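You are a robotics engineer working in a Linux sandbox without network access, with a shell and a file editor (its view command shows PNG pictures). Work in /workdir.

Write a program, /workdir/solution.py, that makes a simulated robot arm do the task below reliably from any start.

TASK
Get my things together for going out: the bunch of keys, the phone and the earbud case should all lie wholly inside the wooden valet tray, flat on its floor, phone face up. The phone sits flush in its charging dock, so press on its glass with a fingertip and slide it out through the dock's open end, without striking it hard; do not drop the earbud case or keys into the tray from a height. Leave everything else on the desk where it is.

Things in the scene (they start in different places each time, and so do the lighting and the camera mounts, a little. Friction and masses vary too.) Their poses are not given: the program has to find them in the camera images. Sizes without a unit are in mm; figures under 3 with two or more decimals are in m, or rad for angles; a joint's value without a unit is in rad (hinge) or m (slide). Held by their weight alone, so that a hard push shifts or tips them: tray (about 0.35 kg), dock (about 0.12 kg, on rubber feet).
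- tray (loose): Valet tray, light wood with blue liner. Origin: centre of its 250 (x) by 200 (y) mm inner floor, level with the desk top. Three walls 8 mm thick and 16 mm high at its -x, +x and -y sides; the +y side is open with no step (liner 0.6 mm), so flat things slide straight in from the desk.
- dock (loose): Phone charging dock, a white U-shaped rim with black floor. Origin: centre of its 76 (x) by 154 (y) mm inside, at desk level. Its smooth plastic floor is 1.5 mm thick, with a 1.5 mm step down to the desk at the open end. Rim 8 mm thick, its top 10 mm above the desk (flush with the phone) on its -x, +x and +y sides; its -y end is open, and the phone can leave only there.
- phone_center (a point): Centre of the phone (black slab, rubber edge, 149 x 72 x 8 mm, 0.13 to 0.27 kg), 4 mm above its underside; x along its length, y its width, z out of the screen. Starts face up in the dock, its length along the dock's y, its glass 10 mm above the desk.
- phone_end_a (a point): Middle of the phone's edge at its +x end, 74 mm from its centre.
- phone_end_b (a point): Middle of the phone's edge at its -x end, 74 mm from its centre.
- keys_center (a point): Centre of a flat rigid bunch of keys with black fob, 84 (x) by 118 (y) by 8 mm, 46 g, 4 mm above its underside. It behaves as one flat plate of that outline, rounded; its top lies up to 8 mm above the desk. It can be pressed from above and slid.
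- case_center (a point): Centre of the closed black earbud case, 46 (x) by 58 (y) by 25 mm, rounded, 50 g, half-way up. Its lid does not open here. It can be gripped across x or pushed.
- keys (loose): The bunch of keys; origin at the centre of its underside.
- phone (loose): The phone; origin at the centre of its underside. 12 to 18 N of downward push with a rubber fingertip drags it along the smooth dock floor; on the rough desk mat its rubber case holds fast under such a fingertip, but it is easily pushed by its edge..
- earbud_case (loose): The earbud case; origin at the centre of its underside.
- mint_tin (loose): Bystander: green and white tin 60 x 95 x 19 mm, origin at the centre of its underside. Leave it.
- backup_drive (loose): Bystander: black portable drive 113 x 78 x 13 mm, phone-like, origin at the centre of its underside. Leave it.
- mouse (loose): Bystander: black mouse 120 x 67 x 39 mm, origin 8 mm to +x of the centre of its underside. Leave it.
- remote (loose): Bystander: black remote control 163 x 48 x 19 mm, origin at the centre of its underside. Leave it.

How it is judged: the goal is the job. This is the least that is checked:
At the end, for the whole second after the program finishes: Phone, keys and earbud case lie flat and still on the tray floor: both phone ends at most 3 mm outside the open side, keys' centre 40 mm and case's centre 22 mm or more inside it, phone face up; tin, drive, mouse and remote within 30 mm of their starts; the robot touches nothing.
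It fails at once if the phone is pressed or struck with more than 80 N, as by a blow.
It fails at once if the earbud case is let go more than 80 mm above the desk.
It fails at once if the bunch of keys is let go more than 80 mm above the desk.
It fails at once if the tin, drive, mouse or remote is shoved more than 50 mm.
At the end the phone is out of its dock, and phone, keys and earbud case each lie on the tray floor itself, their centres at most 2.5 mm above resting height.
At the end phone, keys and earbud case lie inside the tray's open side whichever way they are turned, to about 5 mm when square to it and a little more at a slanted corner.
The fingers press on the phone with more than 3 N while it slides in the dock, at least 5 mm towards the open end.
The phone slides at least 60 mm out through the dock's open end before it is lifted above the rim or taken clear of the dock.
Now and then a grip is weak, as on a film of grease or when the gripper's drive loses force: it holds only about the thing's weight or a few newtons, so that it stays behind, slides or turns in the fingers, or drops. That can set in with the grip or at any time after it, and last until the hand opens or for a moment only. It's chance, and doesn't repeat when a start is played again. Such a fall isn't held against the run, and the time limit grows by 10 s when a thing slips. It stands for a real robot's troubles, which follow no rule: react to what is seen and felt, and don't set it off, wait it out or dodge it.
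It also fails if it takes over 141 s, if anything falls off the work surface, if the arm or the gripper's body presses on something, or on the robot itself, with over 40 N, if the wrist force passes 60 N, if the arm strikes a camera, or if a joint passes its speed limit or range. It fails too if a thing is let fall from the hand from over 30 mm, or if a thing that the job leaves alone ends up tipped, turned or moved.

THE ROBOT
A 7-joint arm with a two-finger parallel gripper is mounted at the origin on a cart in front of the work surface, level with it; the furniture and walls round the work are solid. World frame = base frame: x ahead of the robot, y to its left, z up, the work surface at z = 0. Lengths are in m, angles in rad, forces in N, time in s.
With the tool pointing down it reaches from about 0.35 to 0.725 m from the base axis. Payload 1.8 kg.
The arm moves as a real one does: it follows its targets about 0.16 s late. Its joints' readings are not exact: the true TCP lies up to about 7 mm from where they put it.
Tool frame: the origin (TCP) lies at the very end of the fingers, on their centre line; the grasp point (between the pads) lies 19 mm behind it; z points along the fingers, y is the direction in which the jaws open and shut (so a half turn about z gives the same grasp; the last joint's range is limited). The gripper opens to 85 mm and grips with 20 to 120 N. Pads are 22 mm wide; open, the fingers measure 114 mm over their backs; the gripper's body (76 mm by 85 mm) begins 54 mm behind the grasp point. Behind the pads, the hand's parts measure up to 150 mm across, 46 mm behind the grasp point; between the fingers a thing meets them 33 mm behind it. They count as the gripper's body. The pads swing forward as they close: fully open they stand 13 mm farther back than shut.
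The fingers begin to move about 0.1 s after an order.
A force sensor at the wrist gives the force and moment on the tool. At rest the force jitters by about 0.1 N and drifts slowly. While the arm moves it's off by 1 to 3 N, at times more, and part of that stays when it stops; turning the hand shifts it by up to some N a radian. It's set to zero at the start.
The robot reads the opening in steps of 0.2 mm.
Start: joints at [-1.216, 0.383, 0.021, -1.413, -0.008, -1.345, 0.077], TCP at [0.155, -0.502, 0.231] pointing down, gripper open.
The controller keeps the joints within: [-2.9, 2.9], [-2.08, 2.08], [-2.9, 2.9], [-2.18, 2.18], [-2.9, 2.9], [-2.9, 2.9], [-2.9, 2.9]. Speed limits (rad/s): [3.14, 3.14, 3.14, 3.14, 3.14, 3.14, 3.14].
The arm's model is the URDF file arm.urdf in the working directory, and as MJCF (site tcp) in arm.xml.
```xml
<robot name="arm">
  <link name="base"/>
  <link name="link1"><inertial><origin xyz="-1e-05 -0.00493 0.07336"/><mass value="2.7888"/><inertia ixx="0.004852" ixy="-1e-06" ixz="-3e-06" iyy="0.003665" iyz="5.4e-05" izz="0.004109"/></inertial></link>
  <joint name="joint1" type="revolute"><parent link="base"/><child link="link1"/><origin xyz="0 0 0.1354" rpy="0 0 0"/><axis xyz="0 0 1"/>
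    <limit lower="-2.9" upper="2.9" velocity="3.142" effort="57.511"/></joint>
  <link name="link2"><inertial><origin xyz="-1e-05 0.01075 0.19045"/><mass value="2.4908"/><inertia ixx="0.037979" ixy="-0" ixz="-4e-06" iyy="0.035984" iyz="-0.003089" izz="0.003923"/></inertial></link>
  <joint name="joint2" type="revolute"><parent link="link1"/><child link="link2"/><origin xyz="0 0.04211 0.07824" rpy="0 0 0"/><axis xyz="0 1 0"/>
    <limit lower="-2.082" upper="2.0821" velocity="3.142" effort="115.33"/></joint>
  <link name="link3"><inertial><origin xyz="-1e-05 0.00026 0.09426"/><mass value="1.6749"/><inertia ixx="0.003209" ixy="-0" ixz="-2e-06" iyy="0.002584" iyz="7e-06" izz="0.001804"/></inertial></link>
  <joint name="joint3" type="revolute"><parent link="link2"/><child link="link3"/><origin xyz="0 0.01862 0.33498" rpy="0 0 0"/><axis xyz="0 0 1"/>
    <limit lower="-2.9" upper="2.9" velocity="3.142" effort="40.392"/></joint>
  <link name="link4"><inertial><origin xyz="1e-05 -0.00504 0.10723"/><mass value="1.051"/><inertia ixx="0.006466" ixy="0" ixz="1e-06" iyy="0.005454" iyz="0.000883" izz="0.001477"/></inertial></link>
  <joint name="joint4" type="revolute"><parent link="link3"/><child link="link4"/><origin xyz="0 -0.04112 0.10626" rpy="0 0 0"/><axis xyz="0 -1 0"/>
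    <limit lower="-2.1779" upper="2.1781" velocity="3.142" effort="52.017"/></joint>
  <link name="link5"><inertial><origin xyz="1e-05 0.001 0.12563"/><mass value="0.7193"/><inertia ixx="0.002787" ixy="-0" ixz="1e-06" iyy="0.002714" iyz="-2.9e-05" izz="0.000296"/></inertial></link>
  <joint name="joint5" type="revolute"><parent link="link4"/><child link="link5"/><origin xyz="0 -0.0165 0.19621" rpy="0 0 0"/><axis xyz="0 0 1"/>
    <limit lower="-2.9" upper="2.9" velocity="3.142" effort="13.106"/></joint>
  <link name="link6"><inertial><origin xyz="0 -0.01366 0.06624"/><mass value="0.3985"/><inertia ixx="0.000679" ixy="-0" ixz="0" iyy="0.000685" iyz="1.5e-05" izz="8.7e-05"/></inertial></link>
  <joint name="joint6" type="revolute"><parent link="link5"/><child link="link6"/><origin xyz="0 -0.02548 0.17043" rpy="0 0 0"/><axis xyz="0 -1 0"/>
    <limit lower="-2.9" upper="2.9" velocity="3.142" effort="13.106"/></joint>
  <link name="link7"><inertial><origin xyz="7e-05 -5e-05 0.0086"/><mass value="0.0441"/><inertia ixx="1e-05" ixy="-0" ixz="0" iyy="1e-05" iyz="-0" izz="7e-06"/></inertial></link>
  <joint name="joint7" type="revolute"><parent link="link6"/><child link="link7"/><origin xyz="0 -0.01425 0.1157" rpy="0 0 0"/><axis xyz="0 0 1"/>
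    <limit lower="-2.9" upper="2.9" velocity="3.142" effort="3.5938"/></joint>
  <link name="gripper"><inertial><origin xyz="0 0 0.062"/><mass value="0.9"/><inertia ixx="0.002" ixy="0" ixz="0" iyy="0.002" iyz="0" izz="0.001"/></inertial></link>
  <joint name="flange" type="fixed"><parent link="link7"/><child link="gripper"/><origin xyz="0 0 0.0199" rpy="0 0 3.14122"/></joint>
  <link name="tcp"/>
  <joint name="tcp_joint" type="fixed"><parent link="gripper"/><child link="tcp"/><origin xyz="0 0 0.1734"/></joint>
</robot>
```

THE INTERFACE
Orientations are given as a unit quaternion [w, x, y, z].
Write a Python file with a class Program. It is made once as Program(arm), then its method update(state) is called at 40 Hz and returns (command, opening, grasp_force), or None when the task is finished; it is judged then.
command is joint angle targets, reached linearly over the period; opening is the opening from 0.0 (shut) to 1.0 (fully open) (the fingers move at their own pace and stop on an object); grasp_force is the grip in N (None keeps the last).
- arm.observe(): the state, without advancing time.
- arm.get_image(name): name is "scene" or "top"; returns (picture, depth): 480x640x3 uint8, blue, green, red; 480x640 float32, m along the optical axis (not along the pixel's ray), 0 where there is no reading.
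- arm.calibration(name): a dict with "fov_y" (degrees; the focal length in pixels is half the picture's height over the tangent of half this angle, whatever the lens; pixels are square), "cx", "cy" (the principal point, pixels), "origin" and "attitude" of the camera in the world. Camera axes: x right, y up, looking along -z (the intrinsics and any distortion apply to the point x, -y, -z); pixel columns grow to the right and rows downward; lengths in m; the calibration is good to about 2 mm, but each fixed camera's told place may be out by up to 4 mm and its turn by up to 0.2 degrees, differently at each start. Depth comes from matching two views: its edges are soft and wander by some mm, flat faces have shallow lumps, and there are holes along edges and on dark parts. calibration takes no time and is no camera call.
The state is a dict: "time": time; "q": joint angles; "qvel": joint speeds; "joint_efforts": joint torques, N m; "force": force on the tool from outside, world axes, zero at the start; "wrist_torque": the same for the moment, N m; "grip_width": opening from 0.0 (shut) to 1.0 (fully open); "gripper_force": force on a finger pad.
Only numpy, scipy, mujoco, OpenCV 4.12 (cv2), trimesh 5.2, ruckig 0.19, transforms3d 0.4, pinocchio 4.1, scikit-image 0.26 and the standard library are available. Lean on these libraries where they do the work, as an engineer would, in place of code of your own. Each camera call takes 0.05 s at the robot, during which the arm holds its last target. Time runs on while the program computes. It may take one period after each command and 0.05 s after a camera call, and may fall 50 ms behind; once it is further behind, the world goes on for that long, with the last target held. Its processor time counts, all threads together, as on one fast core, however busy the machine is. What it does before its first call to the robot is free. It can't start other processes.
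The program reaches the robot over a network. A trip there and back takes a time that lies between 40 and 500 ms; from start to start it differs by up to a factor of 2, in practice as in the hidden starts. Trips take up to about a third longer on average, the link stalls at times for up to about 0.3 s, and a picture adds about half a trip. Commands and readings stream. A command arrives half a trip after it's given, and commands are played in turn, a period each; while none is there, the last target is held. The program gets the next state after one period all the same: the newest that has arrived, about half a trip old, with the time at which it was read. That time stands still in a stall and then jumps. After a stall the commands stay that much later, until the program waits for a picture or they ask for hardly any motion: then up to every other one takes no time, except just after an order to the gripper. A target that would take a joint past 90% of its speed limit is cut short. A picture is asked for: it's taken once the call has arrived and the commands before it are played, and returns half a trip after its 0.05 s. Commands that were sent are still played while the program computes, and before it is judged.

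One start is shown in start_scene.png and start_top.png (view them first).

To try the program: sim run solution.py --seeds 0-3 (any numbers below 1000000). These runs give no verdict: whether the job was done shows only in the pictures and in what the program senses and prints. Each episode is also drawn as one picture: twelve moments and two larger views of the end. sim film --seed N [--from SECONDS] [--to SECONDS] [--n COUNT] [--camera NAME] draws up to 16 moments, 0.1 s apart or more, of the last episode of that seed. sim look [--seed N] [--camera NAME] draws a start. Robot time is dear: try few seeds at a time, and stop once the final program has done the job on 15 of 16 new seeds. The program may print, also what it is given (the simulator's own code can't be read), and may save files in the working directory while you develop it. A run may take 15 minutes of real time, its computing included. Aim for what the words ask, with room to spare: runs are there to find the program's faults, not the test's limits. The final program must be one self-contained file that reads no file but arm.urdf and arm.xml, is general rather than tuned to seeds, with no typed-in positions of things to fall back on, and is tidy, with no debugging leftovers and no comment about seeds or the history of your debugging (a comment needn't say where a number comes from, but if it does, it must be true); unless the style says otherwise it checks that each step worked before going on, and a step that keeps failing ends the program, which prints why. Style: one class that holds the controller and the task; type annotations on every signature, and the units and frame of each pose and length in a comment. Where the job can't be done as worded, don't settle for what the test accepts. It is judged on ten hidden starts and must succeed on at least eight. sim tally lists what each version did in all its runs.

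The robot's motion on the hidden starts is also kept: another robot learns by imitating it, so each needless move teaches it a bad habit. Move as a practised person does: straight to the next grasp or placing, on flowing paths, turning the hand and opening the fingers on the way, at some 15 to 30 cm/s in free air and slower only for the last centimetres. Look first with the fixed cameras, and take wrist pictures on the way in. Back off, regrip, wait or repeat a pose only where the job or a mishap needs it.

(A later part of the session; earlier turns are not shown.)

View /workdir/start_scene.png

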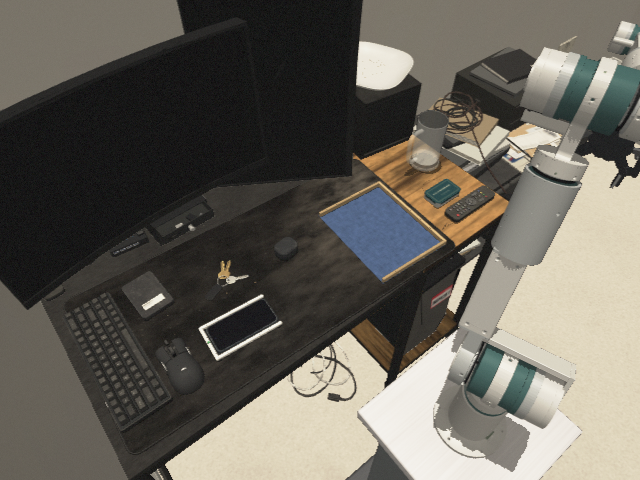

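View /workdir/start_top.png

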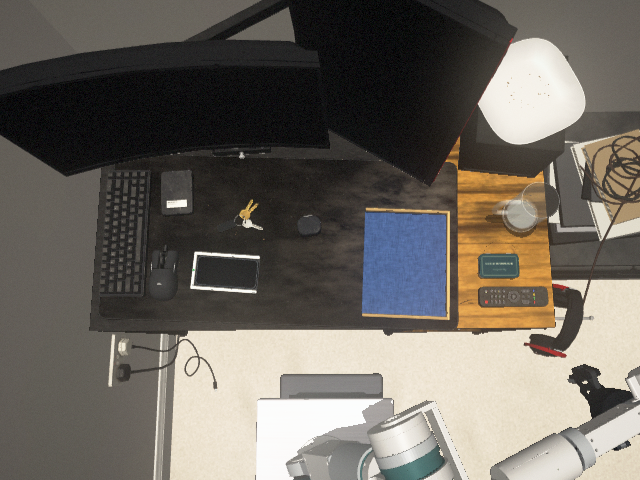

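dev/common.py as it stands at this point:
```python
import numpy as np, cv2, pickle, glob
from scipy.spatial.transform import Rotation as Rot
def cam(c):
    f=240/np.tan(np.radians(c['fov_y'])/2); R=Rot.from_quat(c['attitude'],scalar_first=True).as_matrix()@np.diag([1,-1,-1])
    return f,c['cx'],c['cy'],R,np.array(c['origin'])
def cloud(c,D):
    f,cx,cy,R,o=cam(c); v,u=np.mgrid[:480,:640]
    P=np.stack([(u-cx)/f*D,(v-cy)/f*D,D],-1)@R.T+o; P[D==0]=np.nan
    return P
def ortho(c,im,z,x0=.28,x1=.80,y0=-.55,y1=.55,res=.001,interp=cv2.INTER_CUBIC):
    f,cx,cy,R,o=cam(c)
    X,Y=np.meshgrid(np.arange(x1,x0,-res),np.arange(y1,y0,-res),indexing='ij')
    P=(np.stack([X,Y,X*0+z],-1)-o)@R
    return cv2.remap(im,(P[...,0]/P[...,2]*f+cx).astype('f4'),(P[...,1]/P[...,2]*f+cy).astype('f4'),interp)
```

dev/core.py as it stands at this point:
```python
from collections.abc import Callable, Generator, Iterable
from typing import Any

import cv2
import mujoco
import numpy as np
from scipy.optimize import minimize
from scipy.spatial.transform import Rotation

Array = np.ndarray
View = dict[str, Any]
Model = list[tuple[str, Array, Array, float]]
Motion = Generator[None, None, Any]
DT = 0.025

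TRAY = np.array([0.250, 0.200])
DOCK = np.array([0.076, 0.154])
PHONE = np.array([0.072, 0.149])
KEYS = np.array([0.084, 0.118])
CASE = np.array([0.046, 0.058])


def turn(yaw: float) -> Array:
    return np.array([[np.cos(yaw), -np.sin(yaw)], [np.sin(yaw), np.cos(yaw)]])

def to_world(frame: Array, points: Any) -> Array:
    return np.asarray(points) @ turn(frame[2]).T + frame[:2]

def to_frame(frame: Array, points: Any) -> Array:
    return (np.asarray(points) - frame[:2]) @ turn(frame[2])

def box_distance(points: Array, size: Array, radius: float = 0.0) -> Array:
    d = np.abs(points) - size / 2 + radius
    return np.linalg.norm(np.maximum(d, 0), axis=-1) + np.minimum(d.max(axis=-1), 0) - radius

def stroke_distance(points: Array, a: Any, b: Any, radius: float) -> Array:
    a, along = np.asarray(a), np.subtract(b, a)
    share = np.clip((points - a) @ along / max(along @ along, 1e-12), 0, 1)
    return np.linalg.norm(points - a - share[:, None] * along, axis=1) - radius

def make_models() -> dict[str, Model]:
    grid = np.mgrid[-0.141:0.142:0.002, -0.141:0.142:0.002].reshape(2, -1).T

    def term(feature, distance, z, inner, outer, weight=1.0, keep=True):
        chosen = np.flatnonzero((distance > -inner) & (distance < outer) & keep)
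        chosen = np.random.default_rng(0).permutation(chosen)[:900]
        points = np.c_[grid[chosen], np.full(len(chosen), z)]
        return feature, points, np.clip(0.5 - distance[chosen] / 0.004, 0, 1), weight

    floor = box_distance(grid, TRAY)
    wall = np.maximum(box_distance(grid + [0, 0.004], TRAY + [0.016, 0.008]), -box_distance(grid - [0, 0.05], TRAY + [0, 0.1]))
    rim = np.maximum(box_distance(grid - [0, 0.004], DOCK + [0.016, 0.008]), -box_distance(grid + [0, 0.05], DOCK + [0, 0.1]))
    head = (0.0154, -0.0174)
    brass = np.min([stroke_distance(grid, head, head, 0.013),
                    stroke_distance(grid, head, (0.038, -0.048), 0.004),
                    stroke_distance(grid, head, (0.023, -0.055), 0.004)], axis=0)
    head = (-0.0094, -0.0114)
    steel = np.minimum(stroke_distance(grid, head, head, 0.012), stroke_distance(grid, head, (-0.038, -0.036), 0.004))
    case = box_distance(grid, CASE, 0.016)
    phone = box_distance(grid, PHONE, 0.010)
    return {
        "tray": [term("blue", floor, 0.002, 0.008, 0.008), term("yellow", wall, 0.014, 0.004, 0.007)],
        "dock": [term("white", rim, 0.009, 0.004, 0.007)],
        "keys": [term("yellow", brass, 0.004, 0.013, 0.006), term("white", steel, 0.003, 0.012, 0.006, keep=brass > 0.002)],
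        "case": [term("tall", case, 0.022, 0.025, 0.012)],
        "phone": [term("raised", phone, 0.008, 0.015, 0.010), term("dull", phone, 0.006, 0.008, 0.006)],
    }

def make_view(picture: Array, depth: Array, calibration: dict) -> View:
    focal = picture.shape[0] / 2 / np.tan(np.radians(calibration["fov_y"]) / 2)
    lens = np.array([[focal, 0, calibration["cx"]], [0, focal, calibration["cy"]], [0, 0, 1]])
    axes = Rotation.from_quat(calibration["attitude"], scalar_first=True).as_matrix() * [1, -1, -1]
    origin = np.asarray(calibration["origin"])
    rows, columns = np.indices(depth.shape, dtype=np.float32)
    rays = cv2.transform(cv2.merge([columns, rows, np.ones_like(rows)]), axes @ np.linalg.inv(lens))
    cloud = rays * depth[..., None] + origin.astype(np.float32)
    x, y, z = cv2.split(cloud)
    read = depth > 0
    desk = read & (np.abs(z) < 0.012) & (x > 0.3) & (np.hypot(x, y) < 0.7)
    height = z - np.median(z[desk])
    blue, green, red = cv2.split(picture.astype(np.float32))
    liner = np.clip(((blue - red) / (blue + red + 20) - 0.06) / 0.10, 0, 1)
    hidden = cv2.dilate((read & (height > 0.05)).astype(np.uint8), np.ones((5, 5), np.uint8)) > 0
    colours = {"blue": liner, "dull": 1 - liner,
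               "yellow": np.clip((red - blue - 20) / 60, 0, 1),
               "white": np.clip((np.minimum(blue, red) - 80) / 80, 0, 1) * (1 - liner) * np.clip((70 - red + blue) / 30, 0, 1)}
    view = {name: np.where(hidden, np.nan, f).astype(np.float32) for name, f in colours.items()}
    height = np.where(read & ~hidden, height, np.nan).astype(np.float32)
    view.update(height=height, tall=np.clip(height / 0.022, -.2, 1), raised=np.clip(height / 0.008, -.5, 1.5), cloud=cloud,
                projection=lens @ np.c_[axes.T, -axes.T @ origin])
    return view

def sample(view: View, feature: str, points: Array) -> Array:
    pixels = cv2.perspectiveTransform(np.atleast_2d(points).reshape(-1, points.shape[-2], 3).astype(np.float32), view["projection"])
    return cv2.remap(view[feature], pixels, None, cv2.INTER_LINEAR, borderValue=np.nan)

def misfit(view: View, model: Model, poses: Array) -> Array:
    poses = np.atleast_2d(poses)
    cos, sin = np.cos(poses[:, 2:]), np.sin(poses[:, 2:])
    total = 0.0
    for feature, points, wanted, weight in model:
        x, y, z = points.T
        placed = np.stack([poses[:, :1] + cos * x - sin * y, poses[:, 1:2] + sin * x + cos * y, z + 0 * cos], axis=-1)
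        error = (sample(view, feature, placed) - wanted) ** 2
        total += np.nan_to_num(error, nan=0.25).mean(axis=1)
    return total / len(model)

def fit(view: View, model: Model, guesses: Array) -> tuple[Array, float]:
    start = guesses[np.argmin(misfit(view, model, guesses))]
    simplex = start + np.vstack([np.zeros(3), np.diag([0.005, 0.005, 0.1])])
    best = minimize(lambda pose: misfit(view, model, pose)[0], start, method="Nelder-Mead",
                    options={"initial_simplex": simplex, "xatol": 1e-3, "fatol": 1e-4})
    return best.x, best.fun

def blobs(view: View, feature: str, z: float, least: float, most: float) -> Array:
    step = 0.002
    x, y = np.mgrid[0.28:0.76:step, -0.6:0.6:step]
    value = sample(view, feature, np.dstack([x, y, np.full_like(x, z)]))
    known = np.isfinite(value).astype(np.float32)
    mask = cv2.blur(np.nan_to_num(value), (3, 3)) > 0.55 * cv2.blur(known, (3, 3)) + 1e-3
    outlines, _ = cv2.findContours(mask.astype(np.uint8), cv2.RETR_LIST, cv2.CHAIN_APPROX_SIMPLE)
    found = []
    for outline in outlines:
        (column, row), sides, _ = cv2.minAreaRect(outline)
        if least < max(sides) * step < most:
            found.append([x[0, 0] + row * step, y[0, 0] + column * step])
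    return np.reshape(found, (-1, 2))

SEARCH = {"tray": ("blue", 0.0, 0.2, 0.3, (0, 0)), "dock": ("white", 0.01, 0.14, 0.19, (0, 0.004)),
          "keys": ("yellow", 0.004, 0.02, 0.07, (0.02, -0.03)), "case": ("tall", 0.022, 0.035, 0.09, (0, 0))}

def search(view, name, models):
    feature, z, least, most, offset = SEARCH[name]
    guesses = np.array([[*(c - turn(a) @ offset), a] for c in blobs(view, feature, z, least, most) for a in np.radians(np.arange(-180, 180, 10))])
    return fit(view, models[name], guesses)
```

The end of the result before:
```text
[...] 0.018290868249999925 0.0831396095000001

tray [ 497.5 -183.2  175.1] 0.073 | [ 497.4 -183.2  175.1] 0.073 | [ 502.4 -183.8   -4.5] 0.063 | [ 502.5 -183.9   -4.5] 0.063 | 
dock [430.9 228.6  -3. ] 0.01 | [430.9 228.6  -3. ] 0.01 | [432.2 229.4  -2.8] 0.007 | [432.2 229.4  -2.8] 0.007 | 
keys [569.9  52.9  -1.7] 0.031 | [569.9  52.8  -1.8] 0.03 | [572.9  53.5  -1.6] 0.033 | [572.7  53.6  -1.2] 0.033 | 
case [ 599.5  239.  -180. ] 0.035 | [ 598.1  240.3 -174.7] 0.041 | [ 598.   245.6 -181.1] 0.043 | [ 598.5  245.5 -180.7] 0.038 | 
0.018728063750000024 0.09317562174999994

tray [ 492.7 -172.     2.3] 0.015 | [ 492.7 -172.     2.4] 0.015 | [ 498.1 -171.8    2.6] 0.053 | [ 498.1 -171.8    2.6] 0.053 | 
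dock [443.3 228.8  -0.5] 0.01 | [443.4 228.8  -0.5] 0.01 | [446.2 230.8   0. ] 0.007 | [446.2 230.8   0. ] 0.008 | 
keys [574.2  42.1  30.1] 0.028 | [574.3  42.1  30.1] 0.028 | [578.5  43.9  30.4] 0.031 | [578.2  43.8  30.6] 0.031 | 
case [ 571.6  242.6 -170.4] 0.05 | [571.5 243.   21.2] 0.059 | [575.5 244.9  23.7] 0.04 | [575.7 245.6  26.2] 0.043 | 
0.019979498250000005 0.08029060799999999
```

```bash
cd /workdir; python - <<'E'
s=open('dev/core.py').read()
s=s.replace("np.radians(np.arange(-180, 180, 10))","np.radians(np.arange(-180, 180, 3 if name=='tray' else 10))")
open('dev/core.py','w').write(s)
E
cat > dev/exp1_body.py <<'E'

import pickle, time
def rounded_path(points, radius):
    points=np.asarray(points,float); out=[points[:1]]
    t=np.linspace(0,1,20)[:,None]
    for a,b,c in zip(points,points[1:],points[2:]):
        la,lc=np.linalg.norm((a-b)[:3]),np.linalg.norm((c-b)[:3])
        p=b+(a-b)*min(radius/max(la,1e-9),.5); r=b+(c-b)*min(radius/max(lc,1e-9),.5)
        out.append((1-t)**2*p+2*t*(1-t)*b+t**2*r)
    return np.vstack(out+[points[-1:]])
def timed(path,speed,acc=.6,end=0.):
    s=np.r_[0,np.cumsum(np.linalg.norm(np.diff(path,axis=0)*[1,1,1,.1],axis=1))]
    g=np.linspace(0,s[-1],max(int(s[-1]/.001),4)); ds=g[1]
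    v=np.minimum(speed,np.minimum(np.sqrt(2*acc*g),np.sqrt(end**2+2*acc*(g[-1]-g))))
    t=np.r_[0,np.cumsum(2*ds/(v[1:]+v[:-1]))]
    at=np.interp(np.arange(DT,t[-1]+DT,DT),t,g)
    return np.column_stack([np.interp(at,s,c) for c in path.T])
class Program:
    def __init__(s,arm):
        s.arm=arm; s.M=make_models(); s.m=mujoco.MjModel.from_xml_path('arm.xml'); s.d=mujoco.MjData(s.m)
        s.state=arm.observe(); s.q=np.array(s.state['q']); s.pose=s.fk(s.q); s.opening=1.; s.grip=40.; s.task=s.run(); s.log=[]; s.pics=[]; s.tag=''
    def fk(s,q):
        s.d.qpos[:]=q; mujoco.mj_kinematics(s.m,s.d); R=s.d.site_xmat[0]
        return np.r_[s.d.site_xpos[0],np.arctan2(R[3],R[0])]
    def ik(s,pose):
        q=s.q.copy(); c,n=np.cos(pose[3]),np.sin(pose[3]); W=np.array([[c,n,0],[n,-c,0],[0,0,-1]]); J=np.zeros((6,7))
        for _ in range(3):
            s.fk(q); mujoco.mj_comPos(s.m,s.d); mujoco.mj_jacSite(s.m,s.d,J[:3],J[3:],0)
            R=s.d.site_xmat[0].reshape(3,3); e=np.r_[pose[:3]-s.d.site_xpos[0],.5*np.cross(R.T,W.T).sum(0)]
            k=[0,1,3,4,5,6]; q[k]+=np.linalg.solve(J[:,k],e)
        return q
    def go(s,pts,speed=.25,r=.05):
        for p in timed(rounded_path([s.pose]+list(pts),r),speed): s.pose=p; yield
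    def wait(s,t):
        for _ in range(int(t/DT)): yield
    def snap(s):
        out=[]
        for c in ('top','scene'):
            im=s.arm.get_image(c); s.pics.append((s.tag,c,im,s.arm.calibration(c),s.arm.observe())); out.append(make_view(*im,s.arm.calibration(c)))
        return out
    def touch(s,F,v=.003):
        f0=s.state['force'][2]
        while s.state['force'][2]-f0<F and s.pose[2]>-.012: s.pose=s.pose-[0,0,v*DT,0]; yield
        return f0
    def hold(s,path,F,f0,gain):
        z=s.pose[2]
        for p in path:
            z+=np.clip(gain*(s.state['force'][2]-f0-F),-.003,.003)*DT
            s.pose=np.r_[p[:2],z,p[3]]; yield
    def run(s):
        V=s.snap(); P={}
        for n in ('dock','keys','tray'):
            a=[search(v,n,s.M)[0] for v in V]; P[n]=np.r_[(a[0][:2]+a[1][:2])/2,a[0][2]]; print(n,a)
        s.P=P
        Y=-np.pi/2; s.opening=0.
        k=to_world(P['keys'],[.007,-.01]); s.tag='tokeys'
        yield from s.go([[*k,.15,Y],[*k,.022,Y]],r=.1); yield from s.wait(.8); s.snap(); yield from s.wait(.2)
        s.tag='ktouch'; f0=yield from s.touch(2); s.tag='khold'; yield from s.wait(1.2)
        s.tag='kservo'; yield from s.hold([s.pose]*80,7,f0,.0001)
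        s.tag='kslide'; yield from s.hold(timed(np.array([s.pose,s.pose+[0,-.08,0,0]]),.04),7,f0,.0001); yield from s.wait(.6)
        D=P['dock']; p=to_world(D,[0,.05]); Y=Y+D[2]; s.tag='tophone'
        yield from s.go([s.pose+[0,0,.06,0],[*p,.07,Y],[*p,.022,Y]]); yield from s.wait(.8); s.snap(); yield from s.wait(.2)
        s.tag='ptouch'; f0=yield from s.touch(3); s.tag='phold'; yield from s.wait(1.2)
        s.tag='pservo'; yield from s.hold([s.pose]*80,15,f0,.0001)
        e=to_world(D,[0,-.05])
        s.tag='pslide'; yield from s.hold(timed(np.array([s.pose,[*e,s.pose[2],Y]]),.04),15,f0,.0001); yield from s.wait(.6)
        p=to_world(D,[0,.03]); s.tag='back'; s.opening=.35
        yield from s.go([s.pose+[0,0,.03,0],[*p,.035,Y],[*p,.022,Y]]); yield from s.wait(.8); s.snap(); yield from s.wait(.2)
        s.tag='dtouch'; f0=yield from s.touch(2); s.tag='dhold'; yield from s.wait(1.2)
        s.tag='up'; yield from s.go([s.pose+[0,0,.03,0]])
    def update(s,st):
        s.state=st
        try: next(s.task)
        except StopIteration:
            pickle.dump((s.log,s.pics,s.P),open('data/exp1.pkl','wb')); return None
        s.q=s.ik(s.pose); s.log.append((s.tag,st,s.pose.copy(),s.fk(st['q']),s.q.copy()))
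        return s.q,s.opening,s.grip
E
cat dev/core.py dev/exp1_body.py > dev/exp1.py; sim run dev/exp1.py --seeds 0
```

```text
seed 0: ran (42.62 s, 0.07 s of it while the program computed)
  peaks (forces smoothed over 0.04 s; joint_speed as a share of its limit): {'wrist_N': 21.98, 'joint_speed': 0.23}
  printed:
    dock [array([ 0.42697746,  0.22988474, -0.04475783]), array([ 0.41830853,  0.22995594, -0.0456915 ])]
    keys [array([ 0.56900497,  0.05721846, -0.06380637]), array([ 0.55956384,  0.05752948, -0.06779744])]
    tray [array([ 0.4818735 , -0.18165378,  0.01472172]), array([ 0.47243339, -0.18054845,  0.01731456])]
seed 0 drawn, picture: /workdir/pics/film_7_0.png
1 run
```

```bash
cd /workdir; python -c "import matplotlib; print(matplotlib.__version__)"; cat > dev/p1.py <<'E'
from common import *
np.set_printoptions(precision=2,suppress=True,linewidth=200)
log,pics,P=pickle.load(open('data/exp1.pkl','rb'))
for i,(tag,st,c,m,q) in enumerate(log):
    if i%8==0 and not (tag.endswith('touch') and abs(st['force'][2]-log[i-8][1]['force'][2])<.15 and i%40): print(i,tag,round(st['time'],2),round(st['time']-i*.025,2),c[:3]*1000,(m-c)[:3]*1000,st['force'],st['wrist_torque'],round(st['grip_width'],3),round(st['gripper_force'],1))
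cv2.imwrite('/tmp/m.png',np.vstack([np.hstack([(255*(p[2][0]/255)**.6).astype('u1') for p in pics[2+k::2]]) for k in (0,1)]))
E
python dev/p1.py
```

View /tmp/m.png

```text
0 tokeys 0.0 0.0 [ 161.72 -498.43  229.28] [-0.26 -0.34  0.05] [0. 0. 0.] [-0.   -0.   -0.01] 0.999 0.0
8 tokeys 1.09 0.89 [ 170.51 -486.71  227.58] [ -9.05 -12.06   1.77] [0.04 0.08 0.02] [-0.  0. -0.] 0.999 0.0
16 tokeys 1.24 0.84 [ 193.71 -455.77  223.08] [-32.26 -43.01   6.32] [-0.22  0.14 -0.3 ] [ 0.    0.01 -0.01] 0.999 0.0
24 tokeys 1.49 0.89 [ 223.47 -416.07  217.31] [-56.24 -75.02  10.68] [ 0.28  0.19 -0.07] [-0.04 -0.01  0.  ] 0.647 0.0
32 tokeys 1.68 0.88 [ 253.24 -376.37  211.54] [-69.23 -92.98  13.51] [-0.36 -0.89 -0.15] [-0.02  0.01  0.  ] 0.316 0.0
40 tokeys 1.88 0.88 [ 283.   -336.68  205.77] [-69.87 -94.62  14.13] [ 0.68 -0.31 -0.49] [ 0.    0.   -0.01] 0.0 0.0
48 tokeys 2.1 0.9 [ 312.76 -296.98  200.  ] [-67.51 -91.55  13.85] [-0.16  0.03  0.99] [ 0.   -0.   -0.01] 0.0 0.0
56 tokeys 2.25 0.85 [ 342.53 -257.28  194.23] [ -75.01 -101.47   15.33] [ 0.84 -0.12  1.  ] [ 0.01 -0.01 -0.  ] 0.0 0.0
64 tokeys 2.5 0.9 [ 372.29 -217.59  188.46] [-67.66 -91.62  14.11] [-0.37 -0.02 -0.6 ] [ 0.02 -0.02 -0.  ] 0.0 0.0
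72 tokeys 2.65 0.85 [ 402.06 -177.89  182.69] [ -79.91 -107.39   16.39] [ 1.   -0.09  0.24] [ 0.01 -0.03  0.  ] 0.0 0.0
80 tokeys 2.89 0.89 [ 431.82 -138.19  176.91] [-74.16 -99.8   16.89] [ 0.59 -1.16  0.86] [ 0.04 -0.03 -0.01] 0.0 0.0
88 tokeys 3.1 0.9 [461.58 -98.5  171.14] [-75.26 -97.24  15.64] [1.83 1.3  0.36] [ 0.   -0.04  0.01] 0.0 0.0
96 tokeys 3.25 0.85 [491.35 -58.8  165.37] [ -84.66 -106.76   16.41] [ 0.87 -0.57  0.4 ] [-0.   -0.03 -0.  ] 0.0 0.0
104 tokeys 3.46 0.86 [521.07 -19.16 159.07] [ -83.77 -105.34   16.8 ] [0.89 0.04 0.18] [ 0.01 -0.05 -0.  ] 0.0 0.0
112 tokeys 3.68 0.88 [549.42  18.66 143.63] [-78.29 -98.84  25.88] [ 0.97 -0.66  0.26] [ 0.   -0.03 -0.  ] 0.0 0.0
120 tokeys 3.83 0.83 [568.71  44.39 107.04] [-75.24 -94.87  58.21] [ 1.86 -0.66  0.55] [ 0.01 -0.04 -0.  ] 0.0 0.0
128 tokeys 4.05 0.85 [570.63  46.95  58.72] [-45.21 -54.81  97.96] [ 1.39 -0.44  0.56] [ 0.   -0.05  0.  ] 0.0 0.0
136 tokeys 4.22 0.82 [570.63  46.95  28.74] [-21.62 -22.09 111.13] [ 1.62 -1.71  1.04] [-0.01 -0.07 -0.01] 0.0 0.0
144 tokeys 4.49 0.89 [570.63  46.95  22.  ] [-0.96  3.   66.  ] [ 1.61  0.87 -0.62] [-0.01 -0.07  0.01] 0.0 0.0
152 tokeys 4.7 0.9 [570.63  46.95  22.  ] [ 0.25  4.53 24.61] [ 0.79 -1.45 -0.21] [-0.01 -0.05 -0.  ] 0.0 0.0
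160 tokeys 4.87 0.87 [570.63  46.95  22.  ] [0.15 4.13 7.04] [ 1.35 -0.79 -0.36] [-0.02 -0.04 -0.01] 0.0 0.0
168 tokeys 5.09 0.89 [570.63  46.95  22.  ] [0.21 2.58 1.2 ] [ 1.02 -0.3  -0.42] [ 0.   -0.04  0.01] 0.0 0.0
176 tokeys 6.2 1.8 [570.63  46.95  22.  ] [ 0.01 -0.07 -0.  ] [ 1.17 -0.25 -0.04] [ 0.   -0.05  0.01] 0.0 0.0
192 ktouch 6.56 1.76 [570.63  46.95  21.25] [ 0.01 -0.09  0.75] [ 1.17 -0.44 -0.24] [-0.01 -0.05  0.02] 0.0 0.0
200 ktouch 6.8 1.8 [570.63  46.95  20.65] [ 0.01 -0.07  1.35] [ 1.15 -0.23  0.09] [ 0.01 -0.04  0.01] 0.0 0.0
216 ktouch 7.2 1.8 [570.63  46.95  19.45] [-0.09 -0.14  1.37] [ 1.07 -0.06 -0.05] [-0.01 -0.06  0.  ] 0.0 0.0
240 ktouch 7.77 1.77 [570.63  46.95  17.65] [ 0.01 -0.14  1.56] [ 1.35 -0.15 -0.1 ] [ 0.   -0.06  0.  ] 0.0 0.0
264 ktouch 8.4 1.8 [570.63  46.95  15.85] [ 0.01 -0.1   1.45] [ 1.11 -0.5   0.18] [-0.01 -0.05 -0.01] 0.0 0.0
272 ktouch 8.59 1.79 [570.63  46.95  15.25] [ 0.02 -0.15  1.48] [ 1.17 -0.3  -0.08] [-0.01 -0.04 -0.01] 0.0 0.0
280 ktouch 8.8 1.8 [570.63  46.95  14.65] [ 0.01 -0.11  1.45] [ 1.29 -0.31 -0.03] [-0.   -0.05 -0.01] 0.0 0.0
288 ktouch 8.99 1.79 [570.63  46.95  14.05] [ 0.02 -0.1   1.49] [ 1.02 -0.46  0.27] [-0.02 -0.05  0.01] 0.0 0.0
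296 ktouch 9.18 1.78 [570.63  46.95  13.45] [ 0.01 -0.1   1.52] [ 1.   -0.45  0.12] [-0.02 -0.04 -0.  ] 0.0 0.0
312 ktouch 9.55 1.75 [570.63  46.95  12.25] [ 0.   -0.11  1.67] [ 1.21 -0.39 -0.06] [ 0.   -0.04  0.01] 0.0 0.0
320 ktouch 9.78 1.78 [570.63  46.95  11.65] [ 0.01 -0.12  1.6 ] [ 1.03 -0.56  0.09] [-0.01 -0.05  0.02] 0.0 0.0
336 ktouch 10.2 1.8 [570.63  46.95  10.45] [ 0.03 -0.13  1.55] [ 1.03 -0.39  0.48] [ 0.   -0.05 -0.01] 0.0 0.2
344 khold 10.38 1.78 [570.63  46.95   9.93] [ 0.02 -0.14  1.98] [ 1.09 -0.3   2.28] [ 0.   -0.02 -0.01] -0.0 1.0
352 khold 10.59 1.79 [570.63  46.95   9.93] [ 0.03 -0.15  1.85] [1.08 0.27 5.37] [ 0.07 -0.02  0.  ] -0.0 2.6
360 khold 10.79 1.79 [570.63  46.95   9.93] [ 0.06 -0.16  1.76] [0.06 0.21 7.73] [ 0.09  0.12 -0.01] -0.0 3.8
368 khold 10.99 1.79 [570.63  46.95   9.93] [ 0.08 -0.15  1.75] [-0.24  0.51  8.24] [ 0.09  0.18 -0.  ] -0.0 4.1
376 khold 11.2 1.8 [570.63  46.95   9.93] [ 0.08 -0.15  1.75] [-0.08  0.34  8.37] [ 0.08  0.17 -0.  ] -0.0 4.1
384 khold 11.39 1.79 [570.63  46.95   9.93] [ 0.09 -0.15  1.76] [-0.19  0.25  8.49] [ 0.1   0.17 -0.02] -0.0 4.1
392 kservo 11.52 1.72 [570.63  46.95   9.93] [ 0.07 -0.15  1.73] [-0.2   0.37  8.42] [ 0.09  0.18 -0.  ] -0.0 4.1
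400 kservo 11.78 1.78 [570.63  46.95   9.96] [ 0.09 -0.16  1.71] [-0.04  0.39  8.4 ] [ 0.08  0.18 -0.02] -0.0 4.1
408 kservo 11.98 1.78 [570.63  46.95   9.99] [ 0.08 -0.15  1.67] [-0.05  0.38  8.39] [ 0.08  0.18 -0.01] -0.0 4.1
416 kservo 12.2 1.8 [570.63  46.95  10.02] [ 0.09 -0.16  1.65] [-0.06  0.38  8.39] [0.08 0.18 0.02] -0.0 4.1
424 kservo 12.4 1.8 [570.63  46.95  10.05] [ 0.09 -0.15  1.64] [-0.22  0.42  8.42] [ 0.09  0.16 -0.02] -0.0 4.1
432 kservo 12.6 1.8 [570.63  46.95  10.08] [ 0.08 -0.15  1.59] [0.08 0.3  8.37] [0.09 0.18 0.01] -0.0 4.1
440 kservo 12.79 1.79 [570.63  46.95  10.1 ] [ 0.09 -0.15  1.59] [-0.08  0.51  8.33] [ 0.1   0.18 -0.01] -0.0 4.1
448 kservo 12.96 1.76 [570.63  46.95  10.13] [ 0.08 -0.16  1.54] [-0.03  0.39  8.42] [ 0.09  0.19 -0.01] -0.0 4.1
456 kservo 13.18 1.78 [570.63  46.95  10.16] [ 0.08 -0.16  1.51] [-0.16  0.46  8.29] [ 0.08  0.18 -0.  ] -0.0 4.1
464 kservo 13.39 1.79 [570.63  46.95  10.19] [ 0.08 -0.16  1.48] [0.03 0.36 8.42] [0.1  0.18 0.  ] -0.0 4.1
472 kslide 13.55 1.75 [570.63  46.08  10.22] [0.07 0.72 1.46] [-0.15  0.35  8.31] [0.1  0.18 0.  ] -0.0 4.1
480 kslide 13.78 1.78 [570.63  38.33  10.25] [0.08 8.45 1.43] [-0.16  0.55  8.39] [ 0.08  0.18 -0.01] -0.0 4.1
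488 kslide 13.99 1.79 [570.63  30.33  10.27] [ 0.08 16.46  1.4 ] [-0.11  0.27  8.43] [0.08 0.17 0.01] -0.0 4.1
496 kslide 14.2 1.8 [570.63  22.33  10.33] [ 0.31 23.54  1.28] [ 0.37  2.75 10.93] [0.44 0.06 0.01] -0.0 5.4
504 kslide 14.4 1.8 [570.63  14.33  10.42] [ 1.52 24.26  1.14] [ 0.98  2.03 12.79] [0.49 0.01 0.  ] -0.0 6.5
512 kslide 14.59 1.79 [570.63   6.33  10.56] [ 2.68 25.05  0.95] [ 0.72  3.3  14.64] [0.57 0.   0.  ] -0.0 7.5
520 kslide 14.79 1.79 [570.63  -1.67  10.72] [ 3.32 24.99  0.77] [ 1.08  2.86 14.99] [ 0.57 -0.1   0.02] -0.0 7.3
528 kslide 15.0 1.8 [570.63  -9.67  10.87] [ 3.32 24.54  0.65] [ 0.69  2.65 14.05] [ 0.57 -0.1   0.01] -0.0 7.2
536 kslide 15.2 1.8 [570.63 -17.67  11.02] [ 3.29 24.46  0.51] [ 1.13  2.56 14.06] [ 0.53 -0.11  0.02] -0.0 7.0
544 kslide 15.38 1.77 [570.63 -25.67  11.15] [ 3.32 25.38  0.36] [ 1.39  2.33 13.97] [ 0.53 -0.09  0.02] -0.0 6.9
552 kslide 15.59 1.79 [570.63 -32.72  11.3 ] [ 3.24 23.7   0.22] [ 1.37  2.33 13.97] [ 0.53 -0.11  0.03] -0.0 6.9
560 kslide 15.78 1.78 [570.63 -33.05  11.32] [ 3.08 16.64  0.21] [ 1.33  3.15 13.65] [ 0.55 -0.11  0.02] -0.0 6.9
568 kslide 16.0 1.8 [570.63 -33.05  11.32] [2.59 7.62 0.22] [ 1.24  2.61 14.02] [ 0.5  -0.13  0.02] -0.0 6.8
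576 kslide 16.12 1.72 [570.63 -33.05  11.32] [2.39 5.21 0.22] [ 1.53  2.72 13.38] [ 0.53 -0.14  0.03] -0.0 6.8
584 tophone 16.38 1.78 [570.63 -33.05  23.32] [  2.33   4.63 -11.79] [ 1.21  2.8  13.91] [ 0.53 -0.16  0.01] -0.0 6.8
592 tophone 16.6 1.8 [568.25 -27.94  58.  ] [  4.71  -0.46 -46.47] [ 1.52  2.73 13.83] [ 0.54 -0.2   0.04] -0.0 6.8
600 tophone 16.76 1.76 [548.57  14.32  71.12] [ 22.22 -45.   -59.23] [1.63 0.3  2.36] [ 0.03 -0.19  0.01] 0.0 1.2
608 tophone 16.93 1.73 [527.46  59.64  70.93] [ 38.08 -92.88 -45.  ] [ 1.87 -0.94 -1.07] [-0.   -0.02 -0.  ] 0.0 0.0
616 tophone 17.17 1.77 [506.35 104.96  70.74] [  56.44 -125.25   -6.61] [ 1.24 -0.78  2.41] [-0.06 -0.06 -0.  ] 0.0 0.0
624 tophone 17.38 1.77 [485.24 150.28  70.54] [  56.75 -116.97    0.53] [ 0.73  0.85 -1.68] [ 0.11 -0.03  0.  ] 0.0 0.0
632 tophone 17.6 1.8 [464.13 195.6   70.35] [  54.93 -114.7     1.35] [ 1.27  0.46 -1.75] [-0.   -0.05 -0.01] 0.0 0.0
640 tophone 17.74 1.74 [443.02 240.92  70.02] [  61.22 -128.07    1.62] [ 0.17 -0.95 -0.2 ] [ 0.01 -0.05 -0.  ] 0.0 0.0
648 tophone 17.98 1.78 [425.42 278.71  53.05] [  53.44 -110.92   18.41] [-0.65  0.99  0.04] [-0.   -0.06 -0.  ] 0.0 0.0
656 tophone 18.19 1.79 [424.88 279.87  26.52] [ 32.09 -64.78  44.74] [ 0.02 -2.55 -0.93] [-0.02 -0.05 -0.  ] 0.0 0.0
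664 tophone 18.38 1.77 [424.88 279.87  22.  ] [ 12.88 -23.59  47.17] [2.52 0.08 2.46] [-0.02 -0.05  0.  ] 0.0 0.0
672 tophone 18.6 1.8 [424.88 279.87  22.  ] [ 1.92  0.38 20.15] [-0.22  0.99 -0.34] [ 0.01 -0.04  0.  ] 0.0 0.0
680 tophone 18.8 1.8 [424.88 279.87  22.  ] [0.55 0.26 3.59] [ 1.17  0.33 -0.15] [ 0.01 -0.05 -0.  ] 0.0 0.0
688 tophone 18.99 1.79 [424.88 279.87  22.  ] [ 0.47 -0.04  0.75] [ 1.39 -0.82 -0.2 ] [ 0.01 -0.06 -0.  ] 0.0 0.0
696 tophone 20.09 2.69 [424.88 279.87  22.  ] [ 0.03 -0.02  0.01] [ 1.4  -0.34  0.01] [ 0.   -0.05  0.01] 0.0 0.0
720 ptouch 20.67 2.67 [424.88 279.87  20.58] [0.06 0.02 1.42] [ 1.45 -0.27 -0.07] [ 0.01 -0.04  0.01] 0.0 0.0
728 ptouch 20.85 2.65 [424.88 279.87  19.98] [0.13 0.02 1.52] [ 1.39 -0.55  0.49] [-0.01 -0.06 -0.  ] 0.0 0.0
736 ptouch 21.04 2.64 [424.88 279.87  19.38] [-0.03 -0.09  1.51] [ 1.09 -0.37  0.04] [ 0.01 -0.06  0.01] 0.0 0.0
744 ptouch 21.28 2.68 [424.88 279.87  18.78] [-0.01 -0.02  1.43] [1.24 0.07 0.2 ] [ 0.01 -0.06  0.  ] 0.0 0.0
752 ptouch 21.46 2.66 [424.88 279.87  18.18] [ 0.01 -0.02  1.51] [ 1.23  0.01 -0.1 ] [-0.01 -0.06  0.01] 0.0 0.0
760 ptouch 21.68 2.68 [424.88 279.87  17.58] [-0.01 -0.    1.46] [ 1.26 -0.26 -0.25] [-0.01 -0.05  0.  ] 0.0 0.0
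776 ptouch 22.07 2.67 [424.88 279.87  16.38] [-0.02 -0.    1.46] [ 1.27 -0.34  0.13] [ 0.   -0.04  0.01] 0.0 0.0
784 ptouch 22.15 2.55 [424.88 279.87  15.78] [-0.03  0.03  1.83] [ 1.15 -0.11 -0.16] [ 0.01 -0.05 -0.  ] 0.0 0.0
792 ptouch 22.48 2.68 [424.88 279.87  15.18] [-0.05  0.04  1.54] [ 1.28 -0.36  0.13] [ 0.01 -0.06  0.  ] 0.0 0.0
800 ptouch 22.68 2.68 [424.88 279.87  14.58] [-0.03  0.04  1.84] [ 1.42 -0.32 -0.01] [ 0.   -0.04 -0.02] 0.0 0.0
832 ptouch 23.44 2.64 [424.88 279.87  12.18] [-0.03  0.02  2.  ] [ 1.14  0.01 -0.04] [ 0.   -0.05 -0.  ] 0.0 0.0
840 ptouch 23.68 2.68 [424.88 279.87  11.58] [ 0.02 -0.03  2.32] [ 0.87 -0.21  2.89] [ 0.01 -0.03 -0.01] -0.0 1.3
848 phold 23.88 2.68 [424.88 279.87  11.43] [ 0.02 -0.03  2.4 ] [0.8  0.11 6.33] [0.08 0.04 0.  ] -0.0 3.2
856 phold 24.06 2.66 [424.88 279.87  11.43] [ 0.02 -0.03  2.37] [ 0.25 -0.13  8.66] [0.06 0.14 0.  ] 0.0 4.4
864 phold 24.06 2.46 [424.88 279.87  11.43] [ 0.02 -0.03  2.37] [ 0.25 -0.13  8.66] [0.06 0.14 0.  ] 0.0 4.4
872 phold 24.49 2.69 [424.88 279.87  11.43] [ 0.06 -0.03  2.32] [-0.78 -0.75 12.44] [-0.07  0.38 -0.01] 0.0 6.2
880 phold 24.68 2.68 [424.88 279.87  11.43] [ 0.05 -0.03  2.3 ] [-0.93 -0.73 12.46] [-0.09  0.39 -0.01] 0.0 6.2
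888 phold 24.89 2.69 [424.88 279.87  11.43] [ 0.05 -0.03  2.31] [-0.88 -0.72 12.42] [-0.07  0.38 -0.01] 0.0 6.2
896 pservo 25.09 2.69 [424.88 279.87  11.38] [ 0.05 -0.02  2.36] [-1.01 -0.72 12.33] [-0.07  0.4   0.01] 0.0 6.2
904 pservo 25.23 2.63 [424.88 279.87  11.33] [ 0.05 -0.02  2.42] [-0.89 -0.96 12.47] [-0.07  0.41 -0.  ] 0.0 6.2
912 pservo 25.48 2.68 [424.88 279.87  11.27] [ 0.05 -0.02  2.48] [-1.04 -0.73 12.53] [-0.08  0.38 -0.02] 0.0 6.2
920 pservo 25.68 2.68 [424.88 279.87  11.22] [ 0.04 -0.03  2.52] [-0.97 -0.8  12.48] [-0.08  0.39  0.  ] 0.0 6.2
928 pservo 25.78 2.58 [424.88 279.87  11.17] [ 0.04 -0.02  2.57] [-0.82 -0.64 12.51] [-0.07  0.39  0.01] 0.0 6.2
936 pservo 26.09 2.69 [424.88 279.87  11.11] [ 0.04 -0.02  2.61] [-1.22 -1.1  12.64] [-0.12  0.44 -0.01] 0.0 6.3
944 pservo 26.26 2.66 [424.88 279.87  11.06] [ 0.04 -0.02  2.66] [-1.18 -1.   12.77] [-0.11  0.44 -0.01] 0.0 6.4
952 pservo 26.44 2.64 [424.88 279.87  11.02] [ 0.04 -0.02  2.69] [-1.37 -1.06 13.74] [-0.13  0.49 -0.01] 0.0 6.8
960 pservo 26.69 2.69 [424.88 279.87  11.  ] [ 0.05 -0.04  2.71] [-1.5  -1.   14.22] [-0.13  0.49 -0.02] 0.0 7.1
968 pservo 26.88 2.67 [424.88 279.87  10.98] [ 0.07 -0.02  2.74] [-1.55 -1.12 14.38] [-0.13  0.5  -0.01] 0.0 7.2
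976 pslide 26.92 2.52 [424.63 274.26  10.96] [0.3  5.6  2.75] [-1.55 -1.13 14.29] [-0.12  0.5  -0.01] 0.0 7.2
984 pslide 27.28 2.68 [424.27 266.26  10.95] [ 0.66 13.59  2.76] [-1.72 -1.07 14.46] [-0.12  0.51 -0.  ] 0.0 7.2
992 pslide 27.48 2.68 [423.91 258.27  10.97] [ 1.02 21.56  2.67] [-1.86 -0.2  19.85] [ 0.01  0.53 -0.01] 0.0 9.8
1000 pslide 27.69 2.69 [423.55 250.28  11.09] [ 1.38 29.45  2.5 ] [-1.81  3.81 21.32] [0.79 0.57 0.02] 0.0 10.8
1008 pslide 27.88 2.68 [423.2  242.29  11.18] [ 3.09 32.53  2.48] [ 0.51  4.71 16.22] [ 0.99  0.12 -0.05] 0.0 8.2
1016 pslide 28.07 2.67 [422.84 234.3   11.2 ] [ 3.49 32.98  2.44] [ 0.79  5.04 16.66] [ 0.99  0.08 -0.05] 0.0 7.9
1024 pslide 28.27 2.67 [422.48 226.3   11.21] [ 3.5  32.86  2.41] [-0.12  5.03 15.55] [ 0.99  0.09 -0.08] 0.0 7.9
1032 pslide 28.42 2.62 [422.12 218.31  11.23] [ 3.58 35.15  2.37] [-0.37  5.02 16.45] [ 1.01  0.11 -0.05] 0.0 7.9
1040 pslide 28.69 2.69 [421.77 210.32  11.25] [ 3.36 32.17  2.31] [ 0.3   5.39 16.23] [ 1.05  0.16 -0.07] 0.0 8.1
1048 pslide 28.89 2.69 [421.41 202.33  11.28] [ 3.39 34.84  2.25] [ 0.2   5.36 16.63] [ 1.06  0.16 -0.08] 0.0 8.2
1056 pslide 29.08 2.68 [421.05 194.34  11.32] [ 3.39 37.34  2.2 ] [ 0.04  5.66 17.  ] [ 1.1   0.2  -0.05] 0.0 8.3
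1064 pslide 29.29 2.69 [420.69 186.34  11.35] [ 3.26 37.38  2.13] [-0.65  5.34 17.15] [ 1.13  0.25 -0.07] 0.0 8.5
1072 pslide 29.48 2.68 [420.41 179.97  11.4 ] [ 3.04 36.31  2.04] [-0.29  6.29 17.15] [ 1.17  0.3  -0.06] 0.0 8.6
1080 pslide 29.66 2.66 [420.41 179.97  11.4 ] [ 2.53 29.69  2.02] [-0.47  6.11 17.07] [ 1.2   0.33 -0.06] 0.0 8.7
1088 pslide 29.88 2.68 [420.41 179.97  11.4 ] [ 1.86 21.04  1.98] [-0.8   6.45 17.74] [ 1.27  0.41 -0.04] 0.0 9.0
1096 back 30.09 2.69 [420.41 179.97  11.84] [ 1.27 13.44  1.5 ] [-1.2   6.14 18.94] [ 1.3   0.45 -0.02] 0.0 9.4
1104 back 30.15 2.55 [420.41 179.98  26.59] [  1.21  12.37 -13.25] [-1.51  6.29 19.15] [ 1.28  0.41 -0.02] 0.0 9.4
1112 back 30.48 2.68 [421.9  213.3   38.61] [ -0.36 -22.   -25.28] [-0.99  6.62 18.84] [ 1.29  0.4  -0.  ] 0.0 9.4
1120 back 30.68 2.68 [423.65 252.45  33.49] [ -1.15 -65.49 -19.71] [1.91 1.45 6.88] [ 0.45 -0.23 -0.01] 0.127 3.1
1128 back 30.88 2.67 [423.99 259.89  22.53] [ -6.58 -81.73   1.97] [ 0.27 -1.58 -0.32] [-0.12 -0.03  0.01] 0.349 0.0
1136 back 31.07 2.67 [423.99 259.89  22.  ] [ -0.94 -49.4   15.18] [ 1.14 -1.98  1.18] [-0.1  -0.12  0.  ] 0.349 0.0
1144 back 31.25 2.65 [423.99 259.89  22.  ] [ -0.56 -11.31  12.2 ] [ 2.29  0.63 -0.45] [ 0.03 -0.07 -0.  ] 0.349 0.0
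1152 back 31.48 2.68 [423.99 259.89  22.  ] [-1.05 -0.46  1.77] [ 1.06 -0.    0.2 ] [ 0.01 -0.05 -0.01] 0.349 0.0
1160 back 31.69 2.69 [423.99 259.89  22.  ] [-0.21  0.05  0.2 ] [ 1.17 -0.08  0.  ] [-0.01 -0.07  0.  ] 0.349 0.0
1168 back 32.98 3.78 [423.99 259.89  22.  ] [ 0.03 -0.02  0.01] [ 1.26 -0.29  0.28] [-0.02 -0.06  0.  ] 0.349 0.0
1200 dtouch 33.78 3.78 [423.99 259.89  19.75] [0.26 0.16 1.64] [ 1.41 -0.41 -0.04] [-0.01 -0.07 -0.01] 0.349 0.0
1208 dtouch 33.99 3.79 [423.99 259.89  19.15] [0.46 0.32 1.78] [ 1.45 -0.65  0.13] [-0.01 -0.06  0.  ] 0.349 0.0
1224 dtouch 34.38 3.78 [423.99 259.89  17.95] [0.85 0.62 2.04] [ 1.35 -0.57  0.26] [ 0.   -0.07  0.  ] 0.349 0.0
1240 dtouch 34.79 3.79 [423.99 259.89  16.75] [0.34 0.23 1.83] [ 1.49 -0.07  0.25] [-0.01 -0.06 -0.01] 0.349 0.0
1248 dtouch 34.98 3.78 [423.99 259.89  16.15] [0.1  0.12 1.81] [ 1.39 -0.44 -0.09] [-0.   -0.06  0.01] 0.349 0.0
1256 dtouch 35.18 3.78 [423.99 259.89  15.55] [0.01 0.06 1.77] [ 1.27 -0.23  0.07] [ 0.   -0.07  0.01] 0.349 0.0
1272 dtouch 35.57 3.77 [423.99 259.89  14.35] [-0.03  0.04  1.8 ] [ 1.38 -0.66  0.1 ] [-0.01 -0.05 -0.  ] 0.349 0.0
1280 dtouch 35.78 3.78 [423.99 259.89  13.75] [-0.05  0.04  1.74] [ 1.38 -0.53  0.01] [ 0.   -0.05 -0.  ] 0.349 0.0
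1288 dtouch 35.95 3.75 [423.99 259.89  13.15] [-0.05  0.04  1.85] [ 1.22 -0.26  0.32] [ 0.   -0.05 -0.  ] 0.349 0.0
1304 dtouch 36.38 3.78 [423.99 259.89  11.95] [-0.01  0.03  1.76] [ 1.19 -0.38 -0.14] [-0.02 -0.06 -0.01] 0.349 0.0
1312 dtouch 36.58 3.78 [423.99 259.89  11.35] [-0.01  0.    1.75] [ 1.35 -0.29  0.28] [ 0.   -0.06 -0.  ] 0.349 0.0
1320 dtouch 36.77 3.77 [423.99 259.89  10.75] [-0.   -0.    1.78] [ 1.17 -0.12  0.18] [-0.01 -0.06 -0.  ] 0.349 0.0
1352 dtouch 37.58 3.78 [423.99 259.89   8.35] [-0.02  0.01  1.75] [ 1.41 -0.55  0.05] [-0.01 -0.07 -0.  ] 0.349 0.0
1360 dtouch 37.74 3.74 [423.99 259.89   7.75] [ 0.04 -0.03  1.89] [ 1.16 -0.62  0.34] [-0.02 -0.07  0.01] 0.349 0.0
1392 dtouch 38.53 3.73 [423.99 259.89   5.35] [ 0.03 -0.02  1.92] [ 1.46 -0.33  0.31] [-0.01 -0.05 -0.  ] 0.349 0.0
1400 dtouch 38.73 3.73 [423.99 259.89   4.75] [ 0.01 -0.    1.91] [ 1.4  -0.08  0.06] [-0.01 -0.05  0.01] 0.349 0.0
1424 dtouch 39.39 3.79 [423.99 259.89   2.95] [-0.05  0.11  2.01] [0.97 0.09 1.87] [ 0.   -0.04 -0.  ] 0.349 0.9
1432 dhold 39.57 3.77 [423.99 259.89   2.95] [-0.03  0.09  1.95] [0.59 0.23 4.97] [ 0.06 -0.03  0.01] 0.349 2.5
1440 dhold 39.78 3.78 [423.99 259.89   2.95] [-0.02  0.03  1.87] [0.09 0.23 8.39] [0.1  0.02 0.02] 0.349 4.2
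1448 dhold 39.95 3.75 [423.99 259.89   2.95] [0.01 0.07 1.85] [-0.42  0.07 10.35] [ 0.03  0.1  -0.01] 0.349 5.1
1456 dhold 40.19 3.79 [423.99 259.89   2.95] [0.02 0.06 1.83] [-0.41 -0.07 10.67] [ 0.01  0.14 -0.  ] 0.349 5.2
1464 dhold 40.31 3.71 [423.99 259.89   2.95] [0.02 0.05 1.84] [-0.61 -0.14 10.45] [ 0.01  0.14 -0.01] 0.349 5.2
1472 up 40.54 3.74 [423.99 259.89   3.39] [0.01 0.05 1.39] [-0.77 -0.13 10.62] [ 0.01  0.14 -0.  ] 0.349 5.2
1480 up 40.77 3.77 [423.99 259.89  18.13] [  0.     0.05 -13.35] [-0.59  0.   10.8 ] [ 0.02  0.13 -0.  ] 0.349 5.2
1488 up 40.93 3.73 [423.99 259.89  32.56] [  0.01   0.05 -27.77] [-0.65  0.02 10.68] [0.02 0.16 0.01] 0.349 5.2
Traceback (most recent call last):
  File "<string>", line 1, in <module>
    import matplotlib; print(matplotlib.__version__)
    ^^^^^^^^^^^^^^^^^
ModuleNotFoundError: No module named 'matplotlib'
```

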